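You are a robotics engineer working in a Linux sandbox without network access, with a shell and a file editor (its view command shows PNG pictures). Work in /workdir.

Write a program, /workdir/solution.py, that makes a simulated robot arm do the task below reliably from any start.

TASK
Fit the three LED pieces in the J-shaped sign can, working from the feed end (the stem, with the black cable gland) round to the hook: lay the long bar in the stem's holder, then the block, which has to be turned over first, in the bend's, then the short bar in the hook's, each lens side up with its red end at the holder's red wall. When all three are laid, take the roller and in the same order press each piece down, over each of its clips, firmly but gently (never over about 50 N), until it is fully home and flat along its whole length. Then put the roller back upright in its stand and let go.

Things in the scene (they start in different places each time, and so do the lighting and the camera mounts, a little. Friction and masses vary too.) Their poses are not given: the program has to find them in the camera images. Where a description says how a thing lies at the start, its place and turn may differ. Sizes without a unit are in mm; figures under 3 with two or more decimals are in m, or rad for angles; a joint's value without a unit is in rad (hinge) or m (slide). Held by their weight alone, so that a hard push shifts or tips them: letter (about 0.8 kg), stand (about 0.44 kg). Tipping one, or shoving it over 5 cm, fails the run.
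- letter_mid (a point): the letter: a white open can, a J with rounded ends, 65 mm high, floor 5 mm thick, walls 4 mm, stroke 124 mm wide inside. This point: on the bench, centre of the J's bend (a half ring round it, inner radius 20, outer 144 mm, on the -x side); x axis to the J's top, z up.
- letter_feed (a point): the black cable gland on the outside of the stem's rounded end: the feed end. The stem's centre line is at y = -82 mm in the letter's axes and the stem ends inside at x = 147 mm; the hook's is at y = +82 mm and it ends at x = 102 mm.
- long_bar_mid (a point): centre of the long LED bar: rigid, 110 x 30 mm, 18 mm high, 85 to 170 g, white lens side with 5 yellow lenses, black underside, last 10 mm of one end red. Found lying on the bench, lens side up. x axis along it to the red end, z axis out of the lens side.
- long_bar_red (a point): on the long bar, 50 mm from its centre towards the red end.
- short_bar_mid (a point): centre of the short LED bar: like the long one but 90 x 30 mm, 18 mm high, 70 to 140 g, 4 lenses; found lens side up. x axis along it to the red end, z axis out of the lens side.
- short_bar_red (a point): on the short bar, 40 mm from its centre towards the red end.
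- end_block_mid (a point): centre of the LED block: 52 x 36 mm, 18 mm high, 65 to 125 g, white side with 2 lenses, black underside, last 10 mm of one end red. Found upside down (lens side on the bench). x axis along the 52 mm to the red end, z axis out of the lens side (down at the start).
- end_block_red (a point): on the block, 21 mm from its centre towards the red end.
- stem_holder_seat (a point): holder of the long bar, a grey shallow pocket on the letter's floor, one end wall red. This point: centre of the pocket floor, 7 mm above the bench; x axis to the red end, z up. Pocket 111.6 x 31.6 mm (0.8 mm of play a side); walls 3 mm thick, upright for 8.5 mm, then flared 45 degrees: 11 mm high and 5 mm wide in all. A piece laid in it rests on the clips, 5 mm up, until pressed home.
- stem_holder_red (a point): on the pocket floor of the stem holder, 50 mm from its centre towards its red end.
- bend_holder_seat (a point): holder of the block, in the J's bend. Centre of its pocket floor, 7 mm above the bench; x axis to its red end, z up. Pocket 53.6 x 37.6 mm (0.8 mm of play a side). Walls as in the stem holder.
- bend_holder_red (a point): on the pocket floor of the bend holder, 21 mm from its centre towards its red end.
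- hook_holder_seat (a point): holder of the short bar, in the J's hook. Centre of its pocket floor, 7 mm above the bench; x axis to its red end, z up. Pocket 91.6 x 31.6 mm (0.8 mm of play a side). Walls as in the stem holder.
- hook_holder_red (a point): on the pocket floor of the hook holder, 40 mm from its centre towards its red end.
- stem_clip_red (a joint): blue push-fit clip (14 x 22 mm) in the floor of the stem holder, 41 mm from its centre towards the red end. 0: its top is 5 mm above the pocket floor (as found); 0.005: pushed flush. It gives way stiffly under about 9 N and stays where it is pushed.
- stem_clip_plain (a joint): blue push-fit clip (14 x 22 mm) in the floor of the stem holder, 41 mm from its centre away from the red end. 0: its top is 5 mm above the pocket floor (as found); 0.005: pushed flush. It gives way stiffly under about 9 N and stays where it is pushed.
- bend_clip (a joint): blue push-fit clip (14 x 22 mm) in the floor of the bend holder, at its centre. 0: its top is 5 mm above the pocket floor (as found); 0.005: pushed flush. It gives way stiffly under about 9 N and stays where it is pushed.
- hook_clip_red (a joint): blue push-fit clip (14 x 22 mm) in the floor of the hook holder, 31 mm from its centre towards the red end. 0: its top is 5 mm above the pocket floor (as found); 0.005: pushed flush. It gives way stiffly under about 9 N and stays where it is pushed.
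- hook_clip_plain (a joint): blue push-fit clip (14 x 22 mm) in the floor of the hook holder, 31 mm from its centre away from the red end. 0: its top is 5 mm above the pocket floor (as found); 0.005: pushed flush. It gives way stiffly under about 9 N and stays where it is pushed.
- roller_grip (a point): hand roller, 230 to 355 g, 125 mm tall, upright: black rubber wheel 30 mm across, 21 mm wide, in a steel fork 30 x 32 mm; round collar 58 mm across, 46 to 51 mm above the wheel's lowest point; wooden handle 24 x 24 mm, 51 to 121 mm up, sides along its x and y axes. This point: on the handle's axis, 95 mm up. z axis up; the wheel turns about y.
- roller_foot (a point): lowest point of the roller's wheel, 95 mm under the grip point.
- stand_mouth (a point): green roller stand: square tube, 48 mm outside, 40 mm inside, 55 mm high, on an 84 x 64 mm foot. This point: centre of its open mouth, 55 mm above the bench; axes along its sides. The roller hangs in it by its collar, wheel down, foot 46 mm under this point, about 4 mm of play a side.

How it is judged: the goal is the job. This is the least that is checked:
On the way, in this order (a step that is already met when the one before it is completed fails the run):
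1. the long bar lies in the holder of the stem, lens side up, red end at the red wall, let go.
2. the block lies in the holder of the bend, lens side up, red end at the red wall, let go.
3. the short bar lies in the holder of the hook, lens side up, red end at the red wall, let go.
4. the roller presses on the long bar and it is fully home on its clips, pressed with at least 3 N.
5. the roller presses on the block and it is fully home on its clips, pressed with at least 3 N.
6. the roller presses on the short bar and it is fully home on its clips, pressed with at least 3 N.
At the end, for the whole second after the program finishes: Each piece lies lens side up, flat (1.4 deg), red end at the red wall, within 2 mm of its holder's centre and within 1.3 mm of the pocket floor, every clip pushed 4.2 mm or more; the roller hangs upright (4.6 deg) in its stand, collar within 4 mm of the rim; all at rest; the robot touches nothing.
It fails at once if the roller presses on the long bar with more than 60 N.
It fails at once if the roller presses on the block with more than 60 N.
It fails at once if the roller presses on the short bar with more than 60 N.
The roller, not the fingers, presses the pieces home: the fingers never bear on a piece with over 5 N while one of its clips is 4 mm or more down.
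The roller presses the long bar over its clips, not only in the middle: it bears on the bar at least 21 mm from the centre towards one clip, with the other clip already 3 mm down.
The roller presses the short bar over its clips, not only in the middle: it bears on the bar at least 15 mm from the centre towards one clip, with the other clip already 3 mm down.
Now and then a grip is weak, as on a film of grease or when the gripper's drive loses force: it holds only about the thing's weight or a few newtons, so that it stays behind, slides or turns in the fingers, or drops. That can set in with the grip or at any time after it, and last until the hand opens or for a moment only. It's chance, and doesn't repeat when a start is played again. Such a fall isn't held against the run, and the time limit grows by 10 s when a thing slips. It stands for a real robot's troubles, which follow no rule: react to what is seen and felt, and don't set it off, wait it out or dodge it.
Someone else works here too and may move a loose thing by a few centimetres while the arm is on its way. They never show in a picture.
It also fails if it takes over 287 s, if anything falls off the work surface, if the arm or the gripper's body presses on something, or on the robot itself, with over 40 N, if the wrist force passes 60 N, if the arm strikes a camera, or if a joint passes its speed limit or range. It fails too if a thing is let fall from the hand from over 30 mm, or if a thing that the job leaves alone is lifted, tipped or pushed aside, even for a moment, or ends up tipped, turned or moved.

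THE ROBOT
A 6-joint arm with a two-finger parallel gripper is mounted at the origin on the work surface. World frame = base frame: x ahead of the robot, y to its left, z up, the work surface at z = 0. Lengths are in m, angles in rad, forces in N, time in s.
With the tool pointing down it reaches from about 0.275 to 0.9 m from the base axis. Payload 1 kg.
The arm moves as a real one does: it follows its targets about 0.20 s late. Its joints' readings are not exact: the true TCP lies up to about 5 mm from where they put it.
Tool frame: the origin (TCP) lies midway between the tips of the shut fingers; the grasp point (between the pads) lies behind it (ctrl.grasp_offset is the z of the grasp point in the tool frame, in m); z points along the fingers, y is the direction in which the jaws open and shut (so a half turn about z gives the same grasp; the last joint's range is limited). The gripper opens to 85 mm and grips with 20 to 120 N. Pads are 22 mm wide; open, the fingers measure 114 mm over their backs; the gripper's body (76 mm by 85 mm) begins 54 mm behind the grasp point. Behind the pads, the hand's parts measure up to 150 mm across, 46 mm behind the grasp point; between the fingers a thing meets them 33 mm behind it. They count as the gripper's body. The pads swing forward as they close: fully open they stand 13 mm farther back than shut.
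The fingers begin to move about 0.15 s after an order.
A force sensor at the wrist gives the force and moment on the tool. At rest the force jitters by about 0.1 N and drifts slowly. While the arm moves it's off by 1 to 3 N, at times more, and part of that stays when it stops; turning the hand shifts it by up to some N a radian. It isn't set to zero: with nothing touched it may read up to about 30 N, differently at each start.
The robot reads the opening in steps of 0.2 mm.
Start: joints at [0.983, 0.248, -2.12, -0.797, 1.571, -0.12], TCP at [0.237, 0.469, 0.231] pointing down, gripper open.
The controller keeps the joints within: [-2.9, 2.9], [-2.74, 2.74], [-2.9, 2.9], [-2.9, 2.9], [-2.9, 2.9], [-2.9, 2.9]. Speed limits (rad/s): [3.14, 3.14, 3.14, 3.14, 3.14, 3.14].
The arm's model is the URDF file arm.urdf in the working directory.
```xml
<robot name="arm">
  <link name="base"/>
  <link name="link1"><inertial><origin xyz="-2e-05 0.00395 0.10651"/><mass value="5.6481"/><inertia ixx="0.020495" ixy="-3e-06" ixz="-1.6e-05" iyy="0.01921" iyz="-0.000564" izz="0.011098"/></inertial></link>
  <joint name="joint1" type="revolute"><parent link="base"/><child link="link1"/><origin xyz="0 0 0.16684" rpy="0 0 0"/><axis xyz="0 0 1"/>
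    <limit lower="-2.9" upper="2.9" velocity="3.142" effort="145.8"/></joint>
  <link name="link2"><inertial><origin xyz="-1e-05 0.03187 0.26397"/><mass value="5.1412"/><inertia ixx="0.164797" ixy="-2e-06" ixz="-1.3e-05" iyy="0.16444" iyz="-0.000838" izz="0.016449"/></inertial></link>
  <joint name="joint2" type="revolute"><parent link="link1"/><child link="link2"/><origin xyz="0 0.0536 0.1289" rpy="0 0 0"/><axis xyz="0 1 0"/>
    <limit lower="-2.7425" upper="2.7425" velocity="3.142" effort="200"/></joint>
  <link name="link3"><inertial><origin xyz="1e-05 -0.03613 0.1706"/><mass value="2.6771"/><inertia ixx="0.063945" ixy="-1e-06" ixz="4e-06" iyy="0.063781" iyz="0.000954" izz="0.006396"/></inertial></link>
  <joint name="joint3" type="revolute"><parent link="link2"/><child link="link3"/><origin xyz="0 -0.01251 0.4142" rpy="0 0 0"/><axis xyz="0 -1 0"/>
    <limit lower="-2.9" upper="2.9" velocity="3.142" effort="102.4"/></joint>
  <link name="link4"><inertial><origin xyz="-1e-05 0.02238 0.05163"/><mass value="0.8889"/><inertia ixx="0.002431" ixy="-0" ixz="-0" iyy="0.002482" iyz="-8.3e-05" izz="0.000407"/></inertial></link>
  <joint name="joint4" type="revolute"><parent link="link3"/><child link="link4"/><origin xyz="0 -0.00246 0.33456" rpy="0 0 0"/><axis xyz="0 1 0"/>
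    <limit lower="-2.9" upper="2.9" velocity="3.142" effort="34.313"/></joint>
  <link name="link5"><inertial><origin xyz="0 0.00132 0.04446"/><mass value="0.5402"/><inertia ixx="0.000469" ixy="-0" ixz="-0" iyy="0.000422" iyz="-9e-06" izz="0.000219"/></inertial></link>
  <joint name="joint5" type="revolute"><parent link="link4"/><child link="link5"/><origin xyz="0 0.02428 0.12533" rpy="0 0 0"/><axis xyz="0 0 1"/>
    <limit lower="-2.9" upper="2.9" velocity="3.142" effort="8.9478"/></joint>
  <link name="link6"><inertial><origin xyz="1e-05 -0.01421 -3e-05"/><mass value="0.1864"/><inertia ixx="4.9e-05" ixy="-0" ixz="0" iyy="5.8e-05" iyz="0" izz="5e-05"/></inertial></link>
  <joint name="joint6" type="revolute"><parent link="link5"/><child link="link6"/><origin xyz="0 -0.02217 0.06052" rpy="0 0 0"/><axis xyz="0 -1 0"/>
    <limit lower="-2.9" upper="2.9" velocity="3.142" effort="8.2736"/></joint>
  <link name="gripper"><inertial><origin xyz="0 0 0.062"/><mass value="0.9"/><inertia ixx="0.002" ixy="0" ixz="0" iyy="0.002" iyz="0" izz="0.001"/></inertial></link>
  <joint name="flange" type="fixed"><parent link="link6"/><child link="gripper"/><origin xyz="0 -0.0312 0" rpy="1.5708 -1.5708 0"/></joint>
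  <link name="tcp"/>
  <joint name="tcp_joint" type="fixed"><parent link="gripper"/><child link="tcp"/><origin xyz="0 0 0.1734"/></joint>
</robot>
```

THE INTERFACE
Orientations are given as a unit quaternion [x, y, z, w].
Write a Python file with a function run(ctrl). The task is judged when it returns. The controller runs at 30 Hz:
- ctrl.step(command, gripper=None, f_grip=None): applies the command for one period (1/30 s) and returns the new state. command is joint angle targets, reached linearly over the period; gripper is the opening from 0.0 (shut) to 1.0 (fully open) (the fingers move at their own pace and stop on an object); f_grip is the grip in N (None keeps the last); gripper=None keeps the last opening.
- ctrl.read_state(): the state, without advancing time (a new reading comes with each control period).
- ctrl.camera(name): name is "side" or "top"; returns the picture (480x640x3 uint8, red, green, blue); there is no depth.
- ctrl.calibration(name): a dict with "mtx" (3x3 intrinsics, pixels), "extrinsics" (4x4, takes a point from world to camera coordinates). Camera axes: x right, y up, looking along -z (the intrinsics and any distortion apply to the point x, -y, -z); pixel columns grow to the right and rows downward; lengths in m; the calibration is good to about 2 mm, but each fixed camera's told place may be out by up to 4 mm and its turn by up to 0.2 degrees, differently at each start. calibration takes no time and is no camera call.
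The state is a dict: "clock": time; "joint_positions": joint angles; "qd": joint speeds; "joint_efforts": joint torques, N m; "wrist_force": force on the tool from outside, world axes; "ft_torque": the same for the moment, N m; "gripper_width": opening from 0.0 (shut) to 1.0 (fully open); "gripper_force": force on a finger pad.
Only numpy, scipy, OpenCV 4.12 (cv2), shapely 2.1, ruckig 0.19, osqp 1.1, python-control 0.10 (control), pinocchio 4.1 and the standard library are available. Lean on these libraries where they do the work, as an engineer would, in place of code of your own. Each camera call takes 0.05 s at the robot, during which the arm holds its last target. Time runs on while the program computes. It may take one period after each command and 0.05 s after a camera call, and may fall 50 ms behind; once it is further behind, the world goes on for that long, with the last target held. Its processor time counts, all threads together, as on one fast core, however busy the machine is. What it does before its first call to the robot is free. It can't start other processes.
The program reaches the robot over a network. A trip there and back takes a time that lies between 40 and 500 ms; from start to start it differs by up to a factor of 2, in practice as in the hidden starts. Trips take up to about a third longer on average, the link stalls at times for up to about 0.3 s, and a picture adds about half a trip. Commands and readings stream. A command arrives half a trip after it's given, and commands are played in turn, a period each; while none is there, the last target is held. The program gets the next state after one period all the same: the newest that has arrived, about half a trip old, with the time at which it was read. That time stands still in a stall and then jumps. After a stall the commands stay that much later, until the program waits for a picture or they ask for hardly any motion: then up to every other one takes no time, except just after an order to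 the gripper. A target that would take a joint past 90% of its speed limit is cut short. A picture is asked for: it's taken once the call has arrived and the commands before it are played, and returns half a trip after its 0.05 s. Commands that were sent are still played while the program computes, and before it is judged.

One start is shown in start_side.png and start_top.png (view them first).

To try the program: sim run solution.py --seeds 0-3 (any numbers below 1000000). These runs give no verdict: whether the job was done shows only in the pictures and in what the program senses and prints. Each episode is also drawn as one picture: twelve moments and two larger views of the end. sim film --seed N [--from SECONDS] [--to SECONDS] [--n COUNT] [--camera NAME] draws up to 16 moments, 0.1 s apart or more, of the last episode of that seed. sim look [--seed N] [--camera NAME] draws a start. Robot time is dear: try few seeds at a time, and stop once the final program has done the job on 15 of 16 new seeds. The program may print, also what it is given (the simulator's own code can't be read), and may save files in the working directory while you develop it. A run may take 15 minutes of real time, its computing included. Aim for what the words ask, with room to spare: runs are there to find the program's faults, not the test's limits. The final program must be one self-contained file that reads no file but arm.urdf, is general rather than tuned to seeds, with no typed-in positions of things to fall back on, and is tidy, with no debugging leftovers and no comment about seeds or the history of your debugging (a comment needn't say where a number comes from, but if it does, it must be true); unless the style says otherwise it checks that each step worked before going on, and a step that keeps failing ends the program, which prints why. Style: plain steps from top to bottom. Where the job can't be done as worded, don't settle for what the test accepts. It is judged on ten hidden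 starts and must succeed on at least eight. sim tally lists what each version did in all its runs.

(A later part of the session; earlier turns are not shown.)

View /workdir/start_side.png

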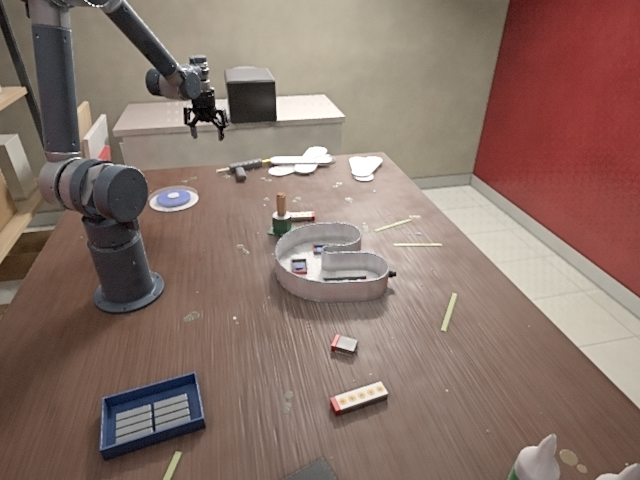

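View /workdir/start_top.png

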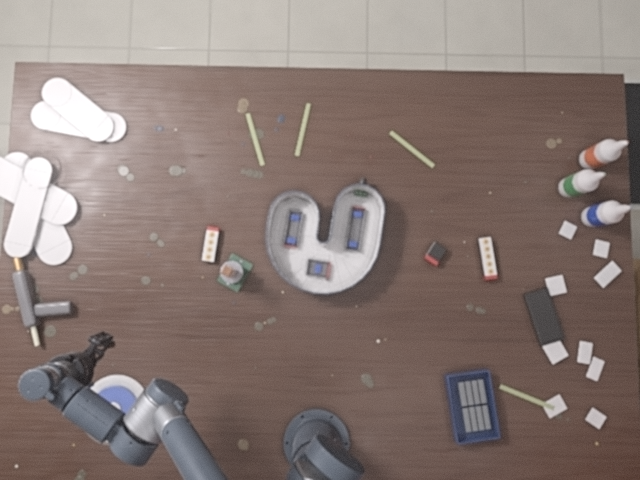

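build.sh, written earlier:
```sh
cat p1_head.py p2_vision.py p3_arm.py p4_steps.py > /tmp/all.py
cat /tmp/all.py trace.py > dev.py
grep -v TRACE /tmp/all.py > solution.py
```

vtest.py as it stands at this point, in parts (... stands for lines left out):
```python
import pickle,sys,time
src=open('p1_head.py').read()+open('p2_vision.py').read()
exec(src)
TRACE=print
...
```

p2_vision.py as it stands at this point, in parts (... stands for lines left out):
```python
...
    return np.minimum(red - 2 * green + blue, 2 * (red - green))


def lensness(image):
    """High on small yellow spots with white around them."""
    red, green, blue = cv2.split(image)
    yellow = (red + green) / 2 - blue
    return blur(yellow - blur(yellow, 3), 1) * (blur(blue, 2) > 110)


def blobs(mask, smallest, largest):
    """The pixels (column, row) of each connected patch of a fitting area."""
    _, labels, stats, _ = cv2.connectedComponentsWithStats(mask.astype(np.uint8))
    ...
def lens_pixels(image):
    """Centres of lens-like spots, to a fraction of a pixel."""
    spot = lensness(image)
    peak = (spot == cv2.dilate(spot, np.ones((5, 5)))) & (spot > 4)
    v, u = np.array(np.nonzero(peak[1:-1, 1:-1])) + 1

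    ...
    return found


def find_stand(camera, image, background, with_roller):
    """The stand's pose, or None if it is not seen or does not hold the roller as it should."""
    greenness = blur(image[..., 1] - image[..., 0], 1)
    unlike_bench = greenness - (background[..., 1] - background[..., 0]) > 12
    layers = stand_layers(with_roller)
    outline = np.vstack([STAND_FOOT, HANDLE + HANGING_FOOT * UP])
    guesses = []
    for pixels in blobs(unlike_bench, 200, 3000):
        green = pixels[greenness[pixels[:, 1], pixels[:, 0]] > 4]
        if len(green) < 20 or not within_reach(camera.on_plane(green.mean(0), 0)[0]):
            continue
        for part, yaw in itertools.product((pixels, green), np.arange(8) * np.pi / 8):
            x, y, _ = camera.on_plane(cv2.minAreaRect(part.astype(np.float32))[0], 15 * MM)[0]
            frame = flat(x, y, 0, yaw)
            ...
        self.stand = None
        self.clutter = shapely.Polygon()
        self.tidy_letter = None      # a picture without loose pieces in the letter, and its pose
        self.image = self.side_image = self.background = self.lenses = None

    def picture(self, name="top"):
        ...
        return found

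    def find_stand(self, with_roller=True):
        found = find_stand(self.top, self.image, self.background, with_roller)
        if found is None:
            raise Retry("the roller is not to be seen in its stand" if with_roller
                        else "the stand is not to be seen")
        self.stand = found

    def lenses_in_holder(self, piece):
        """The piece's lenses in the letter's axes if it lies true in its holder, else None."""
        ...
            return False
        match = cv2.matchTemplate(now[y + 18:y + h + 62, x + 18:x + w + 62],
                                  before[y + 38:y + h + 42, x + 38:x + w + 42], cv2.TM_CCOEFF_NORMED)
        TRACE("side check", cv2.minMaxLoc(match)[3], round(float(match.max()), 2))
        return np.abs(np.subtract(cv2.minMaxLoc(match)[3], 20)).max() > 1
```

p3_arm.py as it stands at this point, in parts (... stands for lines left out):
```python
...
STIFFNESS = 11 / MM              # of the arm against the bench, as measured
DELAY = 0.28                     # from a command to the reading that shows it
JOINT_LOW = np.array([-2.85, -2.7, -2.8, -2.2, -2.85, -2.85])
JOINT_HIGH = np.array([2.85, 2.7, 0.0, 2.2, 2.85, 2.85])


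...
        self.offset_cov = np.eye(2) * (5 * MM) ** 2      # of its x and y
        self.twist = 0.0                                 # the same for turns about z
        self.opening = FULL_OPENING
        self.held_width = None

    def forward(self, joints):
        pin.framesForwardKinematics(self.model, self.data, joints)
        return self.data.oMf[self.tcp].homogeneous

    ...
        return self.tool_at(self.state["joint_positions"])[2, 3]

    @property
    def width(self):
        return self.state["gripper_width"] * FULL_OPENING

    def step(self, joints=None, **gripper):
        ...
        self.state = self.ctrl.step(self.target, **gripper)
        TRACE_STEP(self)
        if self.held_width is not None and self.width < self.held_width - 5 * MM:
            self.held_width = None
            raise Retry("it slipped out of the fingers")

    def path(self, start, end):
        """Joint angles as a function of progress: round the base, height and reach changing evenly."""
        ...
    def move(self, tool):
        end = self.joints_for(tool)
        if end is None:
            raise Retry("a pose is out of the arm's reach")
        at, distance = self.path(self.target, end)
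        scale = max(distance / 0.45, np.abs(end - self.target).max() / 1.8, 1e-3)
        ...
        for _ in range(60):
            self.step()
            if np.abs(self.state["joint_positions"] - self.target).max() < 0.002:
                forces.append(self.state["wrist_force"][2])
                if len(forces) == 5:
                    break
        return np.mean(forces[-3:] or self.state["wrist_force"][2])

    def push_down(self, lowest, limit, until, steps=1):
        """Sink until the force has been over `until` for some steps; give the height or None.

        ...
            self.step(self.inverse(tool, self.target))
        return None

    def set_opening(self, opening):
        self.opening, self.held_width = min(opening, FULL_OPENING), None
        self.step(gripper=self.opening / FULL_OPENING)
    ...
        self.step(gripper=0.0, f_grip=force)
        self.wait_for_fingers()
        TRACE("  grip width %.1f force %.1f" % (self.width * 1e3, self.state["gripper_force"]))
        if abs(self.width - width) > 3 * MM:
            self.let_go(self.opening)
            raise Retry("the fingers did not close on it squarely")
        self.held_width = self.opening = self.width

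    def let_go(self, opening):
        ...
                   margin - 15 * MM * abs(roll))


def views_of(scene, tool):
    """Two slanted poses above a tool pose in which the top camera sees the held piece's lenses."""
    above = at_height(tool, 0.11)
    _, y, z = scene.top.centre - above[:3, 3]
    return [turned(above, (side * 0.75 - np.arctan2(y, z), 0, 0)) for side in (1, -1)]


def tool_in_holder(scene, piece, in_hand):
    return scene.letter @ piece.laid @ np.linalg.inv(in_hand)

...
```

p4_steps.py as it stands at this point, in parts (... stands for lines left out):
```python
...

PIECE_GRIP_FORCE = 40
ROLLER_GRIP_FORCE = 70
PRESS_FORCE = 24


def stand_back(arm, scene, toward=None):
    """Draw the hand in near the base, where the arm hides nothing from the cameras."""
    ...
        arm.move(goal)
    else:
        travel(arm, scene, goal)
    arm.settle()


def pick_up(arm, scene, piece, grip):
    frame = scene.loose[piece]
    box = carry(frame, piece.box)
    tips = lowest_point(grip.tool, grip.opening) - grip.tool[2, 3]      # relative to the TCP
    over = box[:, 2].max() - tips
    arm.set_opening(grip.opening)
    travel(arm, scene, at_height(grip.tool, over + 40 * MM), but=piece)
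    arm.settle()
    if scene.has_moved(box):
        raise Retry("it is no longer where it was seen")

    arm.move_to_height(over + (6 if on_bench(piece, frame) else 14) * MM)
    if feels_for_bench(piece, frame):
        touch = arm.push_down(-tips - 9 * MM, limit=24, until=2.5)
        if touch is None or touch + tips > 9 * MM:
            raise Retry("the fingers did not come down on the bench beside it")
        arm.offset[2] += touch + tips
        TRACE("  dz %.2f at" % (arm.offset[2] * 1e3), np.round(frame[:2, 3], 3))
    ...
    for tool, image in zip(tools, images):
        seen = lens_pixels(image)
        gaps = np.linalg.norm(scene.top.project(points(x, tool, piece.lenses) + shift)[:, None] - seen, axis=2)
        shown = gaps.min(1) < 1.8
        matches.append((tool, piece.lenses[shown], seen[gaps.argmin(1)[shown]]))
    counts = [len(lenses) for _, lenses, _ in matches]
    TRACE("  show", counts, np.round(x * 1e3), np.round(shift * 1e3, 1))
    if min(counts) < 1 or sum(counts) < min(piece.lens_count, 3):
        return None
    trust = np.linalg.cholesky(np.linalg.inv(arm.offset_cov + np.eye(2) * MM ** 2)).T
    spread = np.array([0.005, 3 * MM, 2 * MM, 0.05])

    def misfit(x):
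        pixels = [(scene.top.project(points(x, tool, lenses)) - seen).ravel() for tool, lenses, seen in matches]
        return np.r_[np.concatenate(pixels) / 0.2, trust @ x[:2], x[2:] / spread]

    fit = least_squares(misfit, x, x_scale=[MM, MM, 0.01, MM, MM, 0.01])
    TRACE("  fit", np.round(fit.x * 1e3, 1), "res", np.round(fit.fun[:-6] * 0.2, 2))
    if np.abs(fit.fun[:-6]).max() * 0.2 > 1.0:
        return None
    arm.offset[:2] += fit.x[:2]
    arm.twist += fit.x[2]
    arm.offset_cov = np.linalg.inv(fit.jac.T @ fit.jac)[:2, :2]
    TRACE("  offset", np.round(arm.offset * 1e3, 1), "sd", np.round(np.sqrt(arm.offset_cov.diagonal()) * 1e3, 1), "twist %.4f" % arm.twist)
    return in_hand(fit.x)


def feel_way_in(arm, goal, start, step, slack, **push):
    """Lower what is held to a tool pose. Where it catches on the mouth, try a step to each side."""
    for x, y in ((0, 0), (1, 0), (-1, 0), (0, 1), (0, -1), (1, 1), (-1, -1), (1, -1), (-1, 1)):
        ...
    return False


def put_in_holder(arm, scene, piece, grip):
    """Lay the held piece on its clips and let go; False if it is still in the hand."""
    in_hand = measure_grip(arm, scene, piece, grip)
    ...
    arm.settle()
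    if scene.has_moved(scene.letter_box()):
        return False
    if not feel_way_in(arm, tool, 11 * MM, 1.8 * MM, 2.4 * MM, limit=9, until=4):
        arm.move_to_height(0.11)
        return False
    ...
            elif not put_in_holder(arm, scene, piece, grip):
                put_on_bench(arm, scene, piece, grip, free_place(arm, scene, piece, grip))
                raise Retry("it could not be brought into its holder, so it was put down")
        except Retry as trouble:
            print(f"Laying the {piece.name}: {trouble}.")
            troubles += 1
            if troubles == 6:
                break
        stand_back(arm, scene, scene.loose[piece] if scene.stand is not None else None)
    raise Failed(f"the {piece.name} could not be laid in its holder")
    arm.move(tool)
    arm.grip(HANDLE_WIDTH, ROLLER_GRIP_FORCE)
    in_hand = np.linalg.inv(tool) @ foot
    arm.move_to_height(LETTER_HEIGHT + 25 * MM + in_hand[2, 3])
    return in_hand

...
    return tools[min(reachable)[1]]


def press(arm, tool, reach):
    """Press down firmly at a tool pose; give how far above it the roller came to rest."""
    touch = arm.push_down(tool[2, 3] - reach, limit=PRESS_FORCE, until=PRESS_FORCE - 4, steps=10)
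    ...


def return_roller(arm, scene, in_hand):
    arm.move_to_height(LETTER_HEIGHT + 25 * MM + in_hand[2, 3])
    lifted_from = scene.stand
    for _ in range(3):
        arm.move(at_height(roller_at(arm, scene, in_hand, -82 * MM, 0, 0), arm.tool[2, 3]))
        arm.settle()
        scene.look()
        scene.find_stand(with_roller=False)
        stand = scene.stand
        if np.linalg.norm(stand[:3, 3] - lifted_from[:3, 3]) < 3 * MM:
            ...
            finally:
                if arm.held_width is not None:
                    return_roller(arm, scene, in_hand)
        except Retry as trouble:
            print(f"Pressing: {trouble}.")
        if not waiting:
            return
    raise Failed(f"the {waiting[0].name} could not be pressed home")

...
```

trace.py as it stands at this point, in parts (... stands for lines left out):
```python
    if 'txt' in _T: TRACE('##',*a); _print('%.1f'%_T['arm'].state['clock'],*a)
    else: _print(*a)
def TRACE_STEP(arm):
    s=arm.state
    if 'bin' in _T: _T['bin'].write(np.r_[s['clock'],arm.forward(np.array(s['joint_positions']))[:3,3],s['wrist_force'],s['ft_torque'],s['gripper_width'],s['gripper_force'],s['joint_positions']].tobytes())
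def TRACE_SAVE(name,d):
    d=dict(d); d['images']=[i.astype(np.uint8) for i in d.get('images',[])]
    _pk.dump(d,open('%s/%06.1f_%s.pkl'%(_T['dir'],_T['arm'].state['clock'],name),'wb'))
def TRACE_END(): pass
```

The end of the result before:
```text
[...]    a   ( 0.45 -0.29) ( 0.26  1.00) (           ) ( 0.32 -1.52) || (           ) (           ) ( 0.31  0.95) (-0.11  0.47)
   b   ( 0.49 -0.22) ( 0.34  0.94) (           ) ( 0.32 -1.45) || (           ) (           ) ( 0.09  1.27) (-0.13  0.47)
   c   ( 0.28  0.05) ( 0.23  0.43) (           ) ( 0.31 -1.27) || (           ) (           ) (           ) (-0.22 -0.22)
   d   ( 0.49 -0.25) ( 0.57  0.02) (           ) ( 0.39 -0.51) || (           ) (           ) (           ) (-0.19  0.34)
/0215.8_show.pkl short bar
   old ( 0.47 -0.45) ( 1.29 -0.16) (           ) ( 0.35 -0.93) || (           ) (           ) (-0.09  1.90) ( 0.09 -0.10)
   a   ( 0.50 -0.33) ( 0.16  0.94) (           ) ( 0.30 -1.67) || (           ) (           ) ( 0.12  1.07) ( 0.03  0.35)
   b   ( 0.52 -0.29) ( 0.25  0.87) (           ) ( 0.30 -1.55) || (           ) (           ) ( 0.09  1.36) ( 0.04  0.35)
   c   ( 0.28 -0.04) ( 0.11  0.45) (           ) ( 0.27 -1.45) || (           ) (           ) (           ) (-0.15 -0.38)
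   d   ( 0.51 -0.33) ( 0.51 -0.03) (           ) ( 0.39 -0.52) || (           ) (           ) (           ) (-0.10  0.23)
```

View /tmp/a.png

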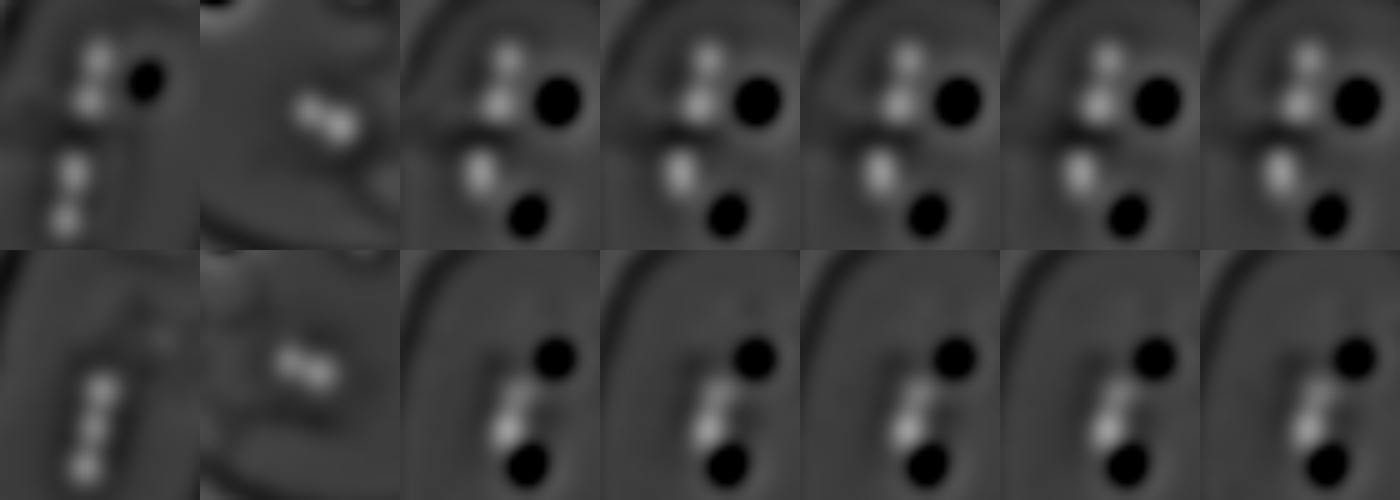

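```bash
cd /workdir; cat > ed.py <<'E'
def rep(f,a,b):
    s=open(f).read(); assert s.count(a)==1,(f,a,s.count(a)); open(f,'w').write(s.replace(a,b))
def between(f,a,b,new):
    s=open(f).read(); i=s.index(a); j=s.index(b,i); open(f,'w').write(s[:i]+new+s[j:])
V,A,S='p2_vision.py','p3_arm.py','p4_steps.py'
E
python - <<'E'
from ed import *
between(V,"def lensness","def blobs",'''def lensness(image):
    """High on small yellow spots with white around them."""
    _, green, blue = cv2.split(image)
    yellow = np.maximum(green - blue, 0)
    return (blur(yellow, 1.3) - blur(yellow, 4)) * (blur(green, 2) > 90)


''')
rep(V,"& (spot > 4)","& (spot > 5)")
rep(V,"def find_stand(camera, image, background, with_roller):","def find_stand(camera, image, background, with_roller, last):")
rep(V,'''        green = pixels[greenness[pixels[:, 1], pixels[:, 0]] > 4]
        if len(green) < 20 or not within_reach(camera.on_plane(green.mean(0), 0)[0]):
            continue
''','''        green = pixels[is_green[pixels[:, 1], pixels[:, 0]]]
        if len(green) < 20:
            continue
        place = camera.on_plane(green.mean(0), 0)[0]
        if not within_reach(place) or (last is not None and np.linalg.norm(place - last[:3, 3]) > 0.12):
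            continue
''')
rep(V,"    layers = stand_layers(with_roller)\n","    is_green = (greenness > 4) & (blur(image[..., 1] - image[..., 2], 1) > 2)\n    layers = stand_layers(with_roller)\n")
rep(V,"self.background, with_roller)","self.background, with_roller, self.stand)")
rep(V,'''        self.stand = found
''','''        self.stand = found
''')
rep(V,'''        TRACE("side check", cv2.minMaxLoc(match)[3], round(float(match.max()), 2))
        return np.abs(np.subtract(cv2.minMaxLoc(match)[3], 20)).max() > 1
''','''        TRACE("side check", cv2.minMaxLoc(match)[3], round(float(match.max()), 2))
        if np.abs(np.subtract(cv2.minMaxLoc(match)[3], 20)).max() <= 1:
            return False
        # A second alarm for the same place means that the hand hides the thing.
        repeated = self.alarm is not None and np.linalg.norm(points.mean(0) - self.alarm) < 3 * MM
        self.alarm = points.mean(0)
        return not repeated
''')
rep(V,"self.image = self.side_image =","self.alarm = None            # where the side camera last reported a change\n        self.image = self.side_image =")

rep(A,'''raise Retry("a pose is out of the arm's reach")''','''raise Failed("a pose is out of the arm's reach")''')
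rep(A,"JOINT_HIGH = np.array([2.85, 2.7, 0.0,","JOINT_HIGH = np.array([2.85, 2.7, -0.6,")
rep(A,'''forces.append(self.state["wrist_force"][2])''','''forces.append(self.state["wrist_force"])''')
rep(A,'''np.mean(forces[-3:] or self.state["wrist_force"][2])''','''np.mean(forces[-3:] or [self.state["wrist_force"]], 0)''')
between(A,"    def push_down","    def set_opening",'''    def push_down(self, lowest, limit, until, steps=1, go_on=False):
        """Sink until the force has been over `until` for some steps; give the height or None.

        The target never leads the last reading by more than what yields the force `limit`,
        so neither the delay nor a stall of the link makes the arm push harder than that.
        """
        if not go_on:
            self.rest_force = self.settle()
        start = self.tool
        z, pace, count = start[2, 3], limit / STIFFNESS / DELAY * PERIOD, 0
        for _ in range(int((z - lowest) / pace * 2) + 90):
            force = self.force[2]
            count = count + 1 if force > until else 0
            if count >= steps:
                TRACE("  contact z %.2f" % ((self.height + force / STIFFNESS) * 1e3), np.round(self.force, 1))
                return self.height + force / STIFFNESS
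            if self.height < lowest + 0.3 * MM:
                return None
            z = np.clip(max(self.height - (limit - force) / STIFFNESS, lowest), z - pace, z + pace)
            tool = shifted(turned(at_height(start, z), self.twist * UP), self.offset)
            self.step(self.inverse(tool, self.target))
        return None

''')
rep(A,'''    @property
    def width(self):''','''    @property
    def force(self):
        return self.state["wrist_force"] - self.rest_force

    @property
    def width(self):''')
rep(A,"        self.held_width = None\n\n    def forward","        self.held_width = None\n        self.rest_force = np.zeros(3)\n\n    def forward")
rep(A,'''        if abs(self.width - width) > 3 * MM:
            self.let_go(self.opening)
            raise Retry("the fingers did not close on it squarely")
''','''        if abs(self.width - width + MM) > 3 * MM or self.state["gripper_force"] < force / 2:
            self.let_go(self.opening)
            raise Retry("the fingers did not close on it squarely and firmly")
''')
between(A,"def views_of","def tool_in_holder",'''def views_of(scene, tool):
    """Two slanted poses above a tool pose in which the top camera sees the held piece's lenses."""
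    above = at_height(tool, 0.11)
    _, y, z = (scene.top.centre - above[:3, 3]) @ scene.letter[:3, :3]
    return [turned(above, (side * 0.72 - np.arctan2(y, z)) * scene.letter[:3, 0]) for side in (1, -1)]


''')
rep(S,"        shown = gaps.min(1) < 1.8\n","""        beside_pads = np.abs(carry(grip.in_hand, piece.lenses)[:, 0]) > 20 * MM
        shown = (gaps.min(1) < 1.8) & (beside_pads | (piece is BLOCK))
""")
rep(S,"min(piece.lens_count, 3)","min(piece.lens_count - 1, 3)")
rep(S,"np.array([0.005, 3 * MM, 2 * MM, 0.05])","np.array([0.005, 3 * MM, 3 * MM, 0.02 if piece is BLOCK else 0.05])")
rep(S,"np.concatenate(pixels) / 0.2,","np.concatenate(pixels) / 0.3,")
rep(S,"fit.fun[:-6] * 0.2,","fit.fun[:-6] * 0.3,")
rep(S,".max() * 0.2 > 1.0",".max() * 0.3 > 1.2")
rep(S,"    return in_hand(fit.x)\n","""    if abs(fit.x[4]) < 3 * MM:       # touch gave the depth in the fingers better than this
        fit.x[4] = 0
    return in_hand(fit.x)
""")
between(S,"def feel_way_in","def put_in_holder",'''def feel_way_in(arm, goal, start, step, slack, limit, until):
    """Lower what is held to a tool pose. Where it catches on the mouth, try a step to each side."""
    sides = [goal[:3, :2] @ side for side in itertools.product((0, 1, -1), repeat=2)]
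    while sides:
        arm.move(shifted(goal, step * sides.pop(0) + start * UP))
        touch = arm.push_down(goal[2, 3] - 8 * MM, limit, until)
        TRACE("  feel", len(sides), None if touch is None else round((touch - goal[2, 3]) * 1e3, 2))
        if touch is None:
            return False
        if touch > goal[2, 3] + slack:       # a little more force may slide it in
            touch = arm.push_down(goal[2, 3] + slack - MM, 13, 10, go_on=True) or arm.height
            TRACE("  feel on", round((touch - goal[2, 3]) * 1e3, 2))
        # As the arm gives way it also drags toward its base; the rest is the push of the mouth.
        push = arm.force[:2] + 0.4 * arm.force[2] * goal[:2, 3] / np.linalg.norm(goal[:2, 3])
        if touch < goal[2, 3] + slack:
            arm.move_to_height(touch)
            return True
        sides.sort(key=lambda side: -(side[:2] @ push) / np.linalg.norm(side))
        start = touch - goal[2, 3] + 3.5 * MM
        arm.move_to_height(goal[2, 3] + start)
    return False


''')
rep(S,"1.8 * MM, 2.4 * MM, limit=9, until=4","1.6 * MM, 2.2 * MM, limit=10, until=3")
rep(S,'''    arm.settle()
    scene.look()
    floor = roller_at(arm, scene, in_hand, -68 * MM, -75 * MM, FLOOR_TOP)
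    travel(arm, scene, at_height(floor, arm.tool[2, 3]), but="stand")
    arm.settle()
    if scene.has_moved(scene.letter_box()):
        raise Retry("the letter is no longer where it was seen")

    # A press on the letter's bare floor is the gauge for the heights of the pieces.
''','''    look_from_bend(arm, scene, in_hand)

    # A press on the letter's bare floor is the gauge for the heights of the pieces.
    floor = roller_at(arm, scene, in_hand, -68 * MM, -75 * MM, FLOOR_TOP)
    arm.move(at_height(floor, arm.tool[2, 3]))
''')
rep(S,"def press(arm, tool, reach):",'''def look_from_bend(arm, scene, in_hand):
    """Look with the roller held over the bend, from where the arm hides neither bars nor stand."""
    arm.move(roller_at(arm, scene, in_hand, -110 * MM, 0, CARRIED_FOOT))
    arm.settle()
    scene.look()


def press(arm, tool, reach):''')
rep(S,'''        arm.move(at_height(roller_at(arm, scene, in_hand, -82 * MM, 0, 0), arm.tool[2, 3]))
        arm.settle()
        scene.look()
''','''        look_from_bend(arm, scene, in_hand)
''')
s=open(S).read().replace("LETTER_HEIGHT + 25 * MM + in_hand[2, 3]","CARRIED_FOOT + in_hand[2, 3]").replace("PRESS_FORCE = 24\n","PRESS_FORCE = 24\nCARRIED_FOOT = LETTER_HEIGHT + 25 * MM       # height of the roller's wheel on the way\n"); open(S,'w').write(s)
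rep(S,"        except Retry as trouble:\n            print(f\"Pressing: {trouble}.\")\n","        except Retry as trouble:\n            print(f\"Pressing: {trouble}.\")\n            if arm.held_width is not None:\n                break\n")
rep('trace.py',"    s=arm.state\n","""    s=arm.state
    w=arm.held_width is not None and s['gripper_force']<30
    if w!=_T.get('weak',False): TRACE('!! weak grip' if w else '!! weak over', round(s['gripper_force'],1)); _T['weak']=w
""")
E
sh build.sh; rm -rf runs/*; sim run dev.py --seeds 1-3; cat > logs.sh <<'E'
for t in "$@"; do echo "=== $t"; grep -v -e ' stand \[' -e ' piece ' -e 'letter True' -e 'side check (20, 20)' runs/$t/log.txt | grep -v 'in holder.*[0-9][0-9]\.[0-9]'; done
E
sh logs.sh $(ls runs)
```

```text
seed 1: stopped at 297.01 s: out of time (297.01 s, 4.33 s of it while the program computed)
  peaks (forces smoothed over 0.04 s; joint_speed as a share of its limit): {'wrist_N': 19.45, 'joint_speed': 0.68}
  printed:
    tag 77634
    10.6 Laying the long bar: it slipped out of the fingers.
    38.2 The long bar lies in its holder.
    104.2 The block lies in its holder.
    131.3 The short bar lies in its holder.
    180.7 Pressing: the roller gave way in the fingers.
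    230.5 Pressing: the roller gave way in the fingers.
    281.2 Pressing: the roller gave way in the fingers.
seed 2: stopped at 297.01 s: out of time (297.01 s, 4.3 s of it while the program computed)
  peaks (forces smoothed over 0.04 s; joint_speed as a share of its limit): {'wrist_N': 16.36, 'joint_speed': 0.64}; upsets: ['long_bar was moved 19 mm at 3.1 s']
  printed:
    tag 23598
    4.2 Laying the long bar: it is no longer where it was seen.
    32.9 The long bar lies in its holder.
    107.0 The block lies in its holder.
    132.7 The short bar lies in its holder.
    182.2 Pressing: the roller gave way in the fingers.
    230.1 Pressing: the roller gave way in the fingers.
    279.2 Pressing: the roller gave way in the fingers.
seed 3: stopped at 287.01 s: out of time (287.01 s, 4.53 s of it while the program computed)
  peaks (forces smoothed over 0.04 s; joint_speed as a share of its limit): {'wrist_N': 17.97, 'joint_speed': 0.65}; upsets: ['long_bar was moved 25 mm at 1.6 s']
  printed:
    tag 16321
    3.6 Laying the long bar: it is no longer where it was seen.
    38.9 The long bar lies in its holder.
    166.3 The block lies in its holder.
    194.1 The short bar lies in its holder.
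    244.6 Pressing: the roller gave way in the fingers.
seed 1 drawn, picture: /workdir/pics/film_23_1.png
seed 2 drawn, picture: /workdir/pics/film_23_2.png
seed 3 drawn, picture: /workdir/pics/film_23_3.png
3 run
=== 16321
   0.0 grip long bar True room 12.0 open 54 [ 0.  0. -1.] [ 0.69  0.86 -2.18 -1.46  1.57 -2.34]
   3.6 side check (16, 18) 0.92
   3.6 ## Laying the long bar: it is no longer where it was seen.
   6.2 grip long bar True room 12.0 open 54 [ 0.  0. -1.] [ 0.74  0.86 -2.15 -1.44  1.57 -2.29]
  14.2   contact z -3.98 [-0.9 -1.3  3. ]
  14.2   dz -0.10 at [0.359 0.412]
  15.3   grip width 28.5 force 42.7
  21.3   show [3, 3] [0. 0. 0. 0. 0. 0.] [-1.5  0.   0. ]
  21.3   fit [ 0.9 -0.9 -5.  -0.1  1.5  9.4] res [-0.24  0.07 -0.08  0.08  0.29 -0.38 -0.19 -0.05 -0.04  0.31  0.27 -0.05]
  21.3   offset [ 0.9 -0.9 -0.1] sd [1.5 0.3] twist -0.0050
  27.2   contact z 24.26 [-1.4 -0.4  3.2]
  27.2   feel 8 4.26
  31.2   feel on 3.4
  35.4   contact z 20.72 [-1.1  2.4  3.2]
  35.4   feel 7 0.72
  38.9 in holder long bar [[-2.0, -2.1, -1.3, -1.7, -1.0], [-1.6, -1.4, -1.2, -1.2, -0.7]]
  38.9 ## The long bar lies in its holder.
  38.9 grip block False room 10.0 open 72 [ 0. -0. -1.] [ 0.34  0.98 -1.67 -1.08  1.57 -0.04]
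  47.2   contact z -8.11 [-1.5 -1.1  3.4]
  47.2   dz 0.24 at [0.627 0.292]
  48.3   grip width 50.6 force 43.2
  54.0   contact z 5.20 [-0.8 -0.2  2.5]
  54.0   put down, expected 5.0
  57.6 grip block True room 10.0 open 72 [-0.65 -0.27 -0.71] [ 0.33  1.16 -0.91  0.28  1.54 -0.04]
  66.1   contact z 0.07 [-0.7  0.3  3.7]
  66.1   dz -1.49 at [0.595 0.265]
  67.1   grip width 51.1 force 43.2
  74.7   contact z 12.25 [-0.6 -0.6  2.6]
  74.7   put down, expected 13.5
  78.5 grip block True room 10.0 open 72 [-0.1  -0.7  -0.71] [ 0.51  1.02 -1.36 -0.26  0.98 -0.74]
  90.2   contact z 1.68 [-2.7  0.1  3.9]
  90.2   dz -1.60 at [0.591 0.261]
  91.3   grip width 50.5 force 45.0
  97.5   contact z 12.38 [-0.6 -0.3  2.8]
  97.5   put down, expected 10.5
 101.1 grip block True room 10.0 open 56 [ 0. -0. -1.] [ 0.32  0.93 -1.82 -1.18  1.57 -0.06]
 109.1   contact z -2.51 [-2.2 -1.3  3.4]
 109.1   dz 0.17 at [0.593 0.262]
 110.2   grip width 34.5 force 43.9
 115.5   show [2, 2] [0. 0. 0. 0. 0. 0.] [ 0. -3.  0.]
 115.5   fit [-0.2  0.5 -0.6  2.5  1.6 -3.6] res [-0.11 -0.27  0.03  0.14 -0.19  0.07  0.18  0.14]
 115.5   offset [ 0.6 -0.4  0.2] sd [0.4 0.9] twist -0.0057
 122.0   contact z 22.63 [-1.7  0.3  3. ]
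 122.0   feel 8 3.21
 125.5   feel on 2.8
 128.4   contact z 22.94 [ 0.  -1.5  3.1]
 128.4   feel 7 3.52
 132.1   feel on 2.75
 135.0   contact z 22.73 [-1.5  0.3  3.2]
 135.0   feel 6 3.31
 138.6   feel on 2.88
 141.4   contact z 22.72 [-0.9 -1.4  3.5]
 141.4   feel 5 3.3
 145.0   feel on 2.85
 148.0   contact z 22.34 [-1.2  1.3  3.4]
 148.0   feel 4 2.92
 151.3   feel on 2.27
 153.6   contact z 23.94 [-2.3  0.2  3.7]
 153.6   feel 3 4.53
 157.7   feel on 3.99
 162.7   contact z 19.14 [-1.1  0.   3.2]
 162.7   feel 2 -0.28
 166.3 in holder block [[0.2, 1.2], [-1.3, -0.9]]
 166.3 ## The block lies in its holder.
 166.3 grip short bar True room 10.0 open 50 [-0.  0. -1.] [-0.67  0.89 -1.96 -1.28  1.57  1.09]
 174.6   contact z -3.24 [-2.   1.   2.9]
 174.6   dz 0.04 at [ 0.513 -0.326]
 175.6   grip width 28.5 force 43.5
 180.8   show [2, 1] [0. 0. 0. 0. 0. 0.] [-3.   1.5  0. ]
 180.8   fit [ 0.1 -0.7 -0.3 -0.5  1.1 -0.9] res [ 0.04 -0.05  0.03  0.12  0.03 -0.08]
 180.8   offset [ 0.7 -1.1  0. ] sd [1.  0.5] twist -0.0060
 187.3   contact z 22.94 [-1.6 -0.1  3.1]
 187.3   feel 8 2.93
 190.7   feel on 2.0
 194.1 in holder short bar [[-0.2, 0.1, 0.3, 1.2], [0.3, 0.2, 0.6, 1.0]]
 194.1 ## The short bar lies in its holder.
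 203.4   grip width 23.1 force 69.7
 226.1   press None
 243.1   contact z 88.74 [-0.7  0.3  7.3]
 243.1   feel 8 1.44
 244.6 ## Pressing: the roller gave way in the fingers.
 254.4   grip width 23.1 force 69.8
 277.1   press None
=== 23598
   0.0 grip long bar True room 12.0 open 54 [-0. -0. -1.] [-0.58  0.95 -1.75 -1.13  1.57 -0.13]
   4.2 side check (28, 22) 0.92
   4.2 ## Laying the long bar: it is no longer where it was seen.
   7.1 grip long bar True room 12.0 open 54 [-0. -0. -1.] [-0.58  0.97 -1.69 -1.08  1.57 -0.13]
  15.5   contact z -3.66 [-2.   0.9  3. ]
  15.5   dz 0.21 at [ 0.607 -0.322]
  16.6   grip width 28.5 force 42.7
  21.7   show [3, 3] [0. 0. 0. 0. 0. 0.] [-1.5  4.5  0. ]
  21.7   fit [-0.6 -3.  -2.7 -2.5  1.6 -5.5] res [-0.06 -0.39 -0.02 -0.17  0.22  0.27 -0.02 -0.34 -0.13  0.35  0.06  0.24]
  21.7   offset [-0.6 -3.   0.2] sd [5.  1.2] twist -0.0027
  28.3   contact z 23.16 [-0.8 -1.3  3.1]
  28.3   feel 8 3.14
  29.3   feel on 1.04
  32.9 in holder long bar [[-1.9, -1.2, -1.0, -0.7, -0.2], [-1.2, -1.2, -1.2, -0.9, -0.8]]
  32.9 ## The long bar lies in its holder.
  32.9 grip block True room 12.0 open 76 [-0.55 -0.45 -0.71] [ 0.5   1.18 -0.86  0.3   1.44 -0.13]
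  41.9   contact z -0.88 [-1.1  0.   2.7]
  41.9   dz -1.54 at [0.563 0.351]
  42.9   grip width 51.0 force 43.3
  50.1   contact z 13.03 [-0.3 -0.4  2.6]
  50.1   put down, expected 13.5
  53.9 grip block True room 12.0 open 76 [ 0.12 -0.7  -0.71] [ 0.71  1.01 -1.46 -0.42  0.92 -0.87]
  64.6   contact z 0.71 [-2.  -0.6  2.9]
  64.6   dz -1.71 at [0.537 0.364]
  65.7   grip width 50.5 force 46.7
  72.1   contact z 11.76 [-0.4 -0.6  2.6]
  72.1   put down, expected 10.5
  75.9 grip block True room 12.0 open 60 [-0.  0. -1.] [ 0.49  0.93 -1.82 -1.19  1.57 -2.81]
  83.7   contact z -3.33 [-1.5 -0.8  3. ]
  83.7   dz 0.14 at [0.538 0.364]
  84.7   grip width 34.5 force 43.1
  90.1   show [2, 2] [0. 0. 0. 0. 0. 0.] [ 0.  -1.5  0. ]
  90.1   fit [-1.1  0.5 -0.3 -1.2  2.1  5.7] res [-0.22 -0.14  0.15  0.16 -0.41 -0.18  0.43  0.19]
  90.1   offset [-1.6 -2.5  0.1] sd [0.4 0.9] twist -0.0030
  96.7   contact z 22.76 [-1.9 -0.1  3.7]
  96.7   feel 8 3.34
 100.2   feel on 2.87
 103.1   contact z 22.60 [-0.1 -0.4  3.4]
 103.1   feel 7 3.18
 103.6   feel on 1.42
 107.0 in holder block [[-0.7, 0.2], [-0.8, -1.1]]
 107.0 ## The block lies in its holder.
 107.0 grip short bar True room 10.0 open 50 [ 0.  0. -1.] [ 0.76  0.92 -1.86 -1.21  1.57 -0.94]
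 115.3   contact z -3.13 [-1.1 -0.9  3.1]
 115.3   dz 0.11 at [0.418 0.485]
 116.3   grip width 28.5 force 43.4
 121.4   show [2, 2] [0. 0. 0. 0. 0. 0.] [-1.5  1.5  0. ]
 121.4   fit [-0.3 -0.6 -0.2  1.2  1.2  0.8] res [-0.01  0.23 -0.05  0.11  0.1  -0.04  0.06 -0.24]
 121.4   offset [-2.  -3.   0.1] sd [0.9 0.4] twist -0.0032
 129.1   contact z 20.35 [-0.7 -0.1  3.1]
 129.1   feel 8 0.34
 132.7 in holder short bar [[-0.8, -0.4, 0.2, 0.1], [-0.1, -0.2, 0.2, 0.1]]
 132.7 ## The short bar lies in its holder.
 141.6   grip width 23.1 force 70.1
 164.4   press None
 180.6   contact z 88.53 [-1.   0.7  7.6]
 180.6   feel 8 1.23
 182.2 ## Pressing: the roller gave way in the fingers.
 190.8   grip width 23.1 force 70.1
 192.1 !! weak grip 26.2
 192.2 !! weak over 71.3
 213.4   press None
 228.6   contact z 93.72 [-1.3  0.9  7.3]
 228.6   feel 8 6.42
 230.1 ## Pressing: the roller gave way in the fingers.
 238.7   grip width 23.1 force 69.1
 261.3   press None
 277.7   contact z 88.67 [-1.3  1.1  7.6]
 277.7   feel 8 1.37
 279.2 ## Pressing: the roller gave way in the fingers.
 288.4   grip width 23.1 force 69.5
=== 77634
   0.0 grip long bar True room 12.0 open 54 [-0. -0. -1.] [-0.69  0.89 -1.99 -1.31  1.57  0.29]
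   9.0   contact z -3.53 [-3.9  2.7  6.8]
   9.0   dz 0.34 at [ 0.499 -0.329]
  10.1   grip width 28.5 force 42.5
  10.2 !! weak grip 10.5
  10.6 ## Laying the long bar: it slipped out of the fingers.
  10.6 !! weak over 0.0
  12.5 grip long bar True room 12.0 open 54 [-0. -0. -1.] [-0.69  0.89 -1.99 -1.3   1.57  0.28]
  20.6   contact z -4.13 [-1.9  0.8  3.7]
  20.6   dz 0.08 at [ 0.5   -0.328]
  21.7   grip width 28.5 force 42.5
  27.1   show [3, 3] [0. 0. 0. 0. 0. 0.] [-13.5   7.5   0. ]
  27.1   fit [ 4.7 -9.4 -0.9  0.5  2.1 12.1] res [-0.21 -0.42 -0.18 -0.33  0.51  0.69 -0.19 -0.52 -0.01 -0.47  0.15  1.04]
  27.1   offset [ 4.7 -9.4  0.1] sd [2.  0.7] twist -0.0009
  34.6   contact z 20.47 [-0.9 -0.2  3.1]
  34.6   feel 8 0.33
  38.2 in holder long bar [[-1.1, -0.8, -0.8, -0.6, -0.6], [0.1, 0.2, 0.2, -0.1, -0.1]]
  38.2 ## The long bar lies in its holder.
  38.2 grip block True room 10.0 open 72 [-0.69 -0.14 -0.71] [-0.65  1.12 -1.11 -0.08  1.01 -0.68]
  47.6   contact z 0.13 [-1.2  1.5  3. ]
  47.6   dz -1.58 at [ 0.51  -0.454]
  48.6   grip width 50.6 force 46.7
  54.4   contact z 17.22 [-0.6  0.3  2.5]
  54.4   put down, expected 13.5
  58.0 grip block True room 10.0 open 72 [-0.52 -0.48 -0.71] [-0.58  1.03 -1.63 -0.85  0.81 -1.24]
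  68.3   contact z 1.57 [-1.6  3.1  3.7]
  68.3   dz -1.81 at [ 0.489 -0.428]
  69.4   grip width 50.0 force 42.6
  75.2   contact z 16.33 [-0.6  0.4  2.8]
  75.2   put down, expected 10.5
  78.8 grip block True room 10.0 open 56 [-0. -0. -1.] [-0.82  0.95 -1.78 -1.15  1.57 -0.01]
  87.1   contact z -2.28 [-2.1  0.9  3.3]
  87.1   dz 0.19 at [ 0.489 -0.429]
  88.2   grip width 34.5 force 43.9
  93.9   show [2, 2] [ 0.  0.  0.  0.  0. 80.] [ 0. -3.  0.]
  93.9   fit [ 1.8  1.  -0.3 -1.8  2.2  0.6] res [-0.36 -0.04  0.35 -0.03 -0.36  0.02  0.29 -0.03]
  93.9   offset [ 6.5 -8.4  0.2] sd [0.4 0.8] twist -0.0012
 100.5   contact z 22.31 [-0.7 -0.3  3. ]
 100.5   feel 8 2.89
 100.9   feel on 1.5
 104.2 in holder block [[-0.3, 0.6], [-1.0, -0.9]]
 104.2 ## The block lies in its holder.
 104.2 grip short bar True room 10.0 open 50 [-0.  0. -1.] [ 0.74  0.85 -2.28 -1.56  1.57 -2.54]
 112.5   contact z -3.55 [-1.1 -1.3  2.6]
 112.5   dz -0.25 at [0.323 0.392]
 113.5   grip width 28.5 force 43.6
 120.4   show [2, 2] [0. 0. 0. 0. 0. 0.] [-6.  -1.5  0. ]
 120.4   fit [ 0.4  0.1 -2.  -1.8  1.4  4.3] res [ 0.1  -0.18 -0.15  0.08  0.09 -0.16 -0.05  0.22]
 120.4   offset [ 6.9 -8.3 -0.3] sd [0.8 0.4] twist -0.0032
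 128.0   contact z 20.39 [-0.7 -2.7  3. ]
 128.0   feel 8 0.39
 131.3 in holder short bar [[-0.9, -0.8, -0.3, -0.3], [-0.0, -0.1, -0.0, 0.2]]
 131.3 ## The short bar lies in its holder.
 140.1   grip width 23.1 force 69.4
 162.6   press None
 179.1   contact z 88.76 [-1.4 -0.6  7. ]
 179.1   feel 8 1.46
 180.7 ## Pressing: the roller gave way in the fingers.
 189.7   grip width 23.1 force 69.4
 212.2   press None
 229.0   contact z 88.76 [-1.8 -0.4  7. ]
 229.0   feel 8 1.46
 230.5 ## Pressing: the roller gave way in the fingers.
 239.4   grip width 23.1 force 69.4
 261.9   press None
 279.6   contact z 88.82 [-1.3 -0.6  7.7]
 279.6   feel 8 1.52
 281.2 ## Pressing: the roller gave way in the fingers.
 290.1   grip width 23.1 force 69.2
```

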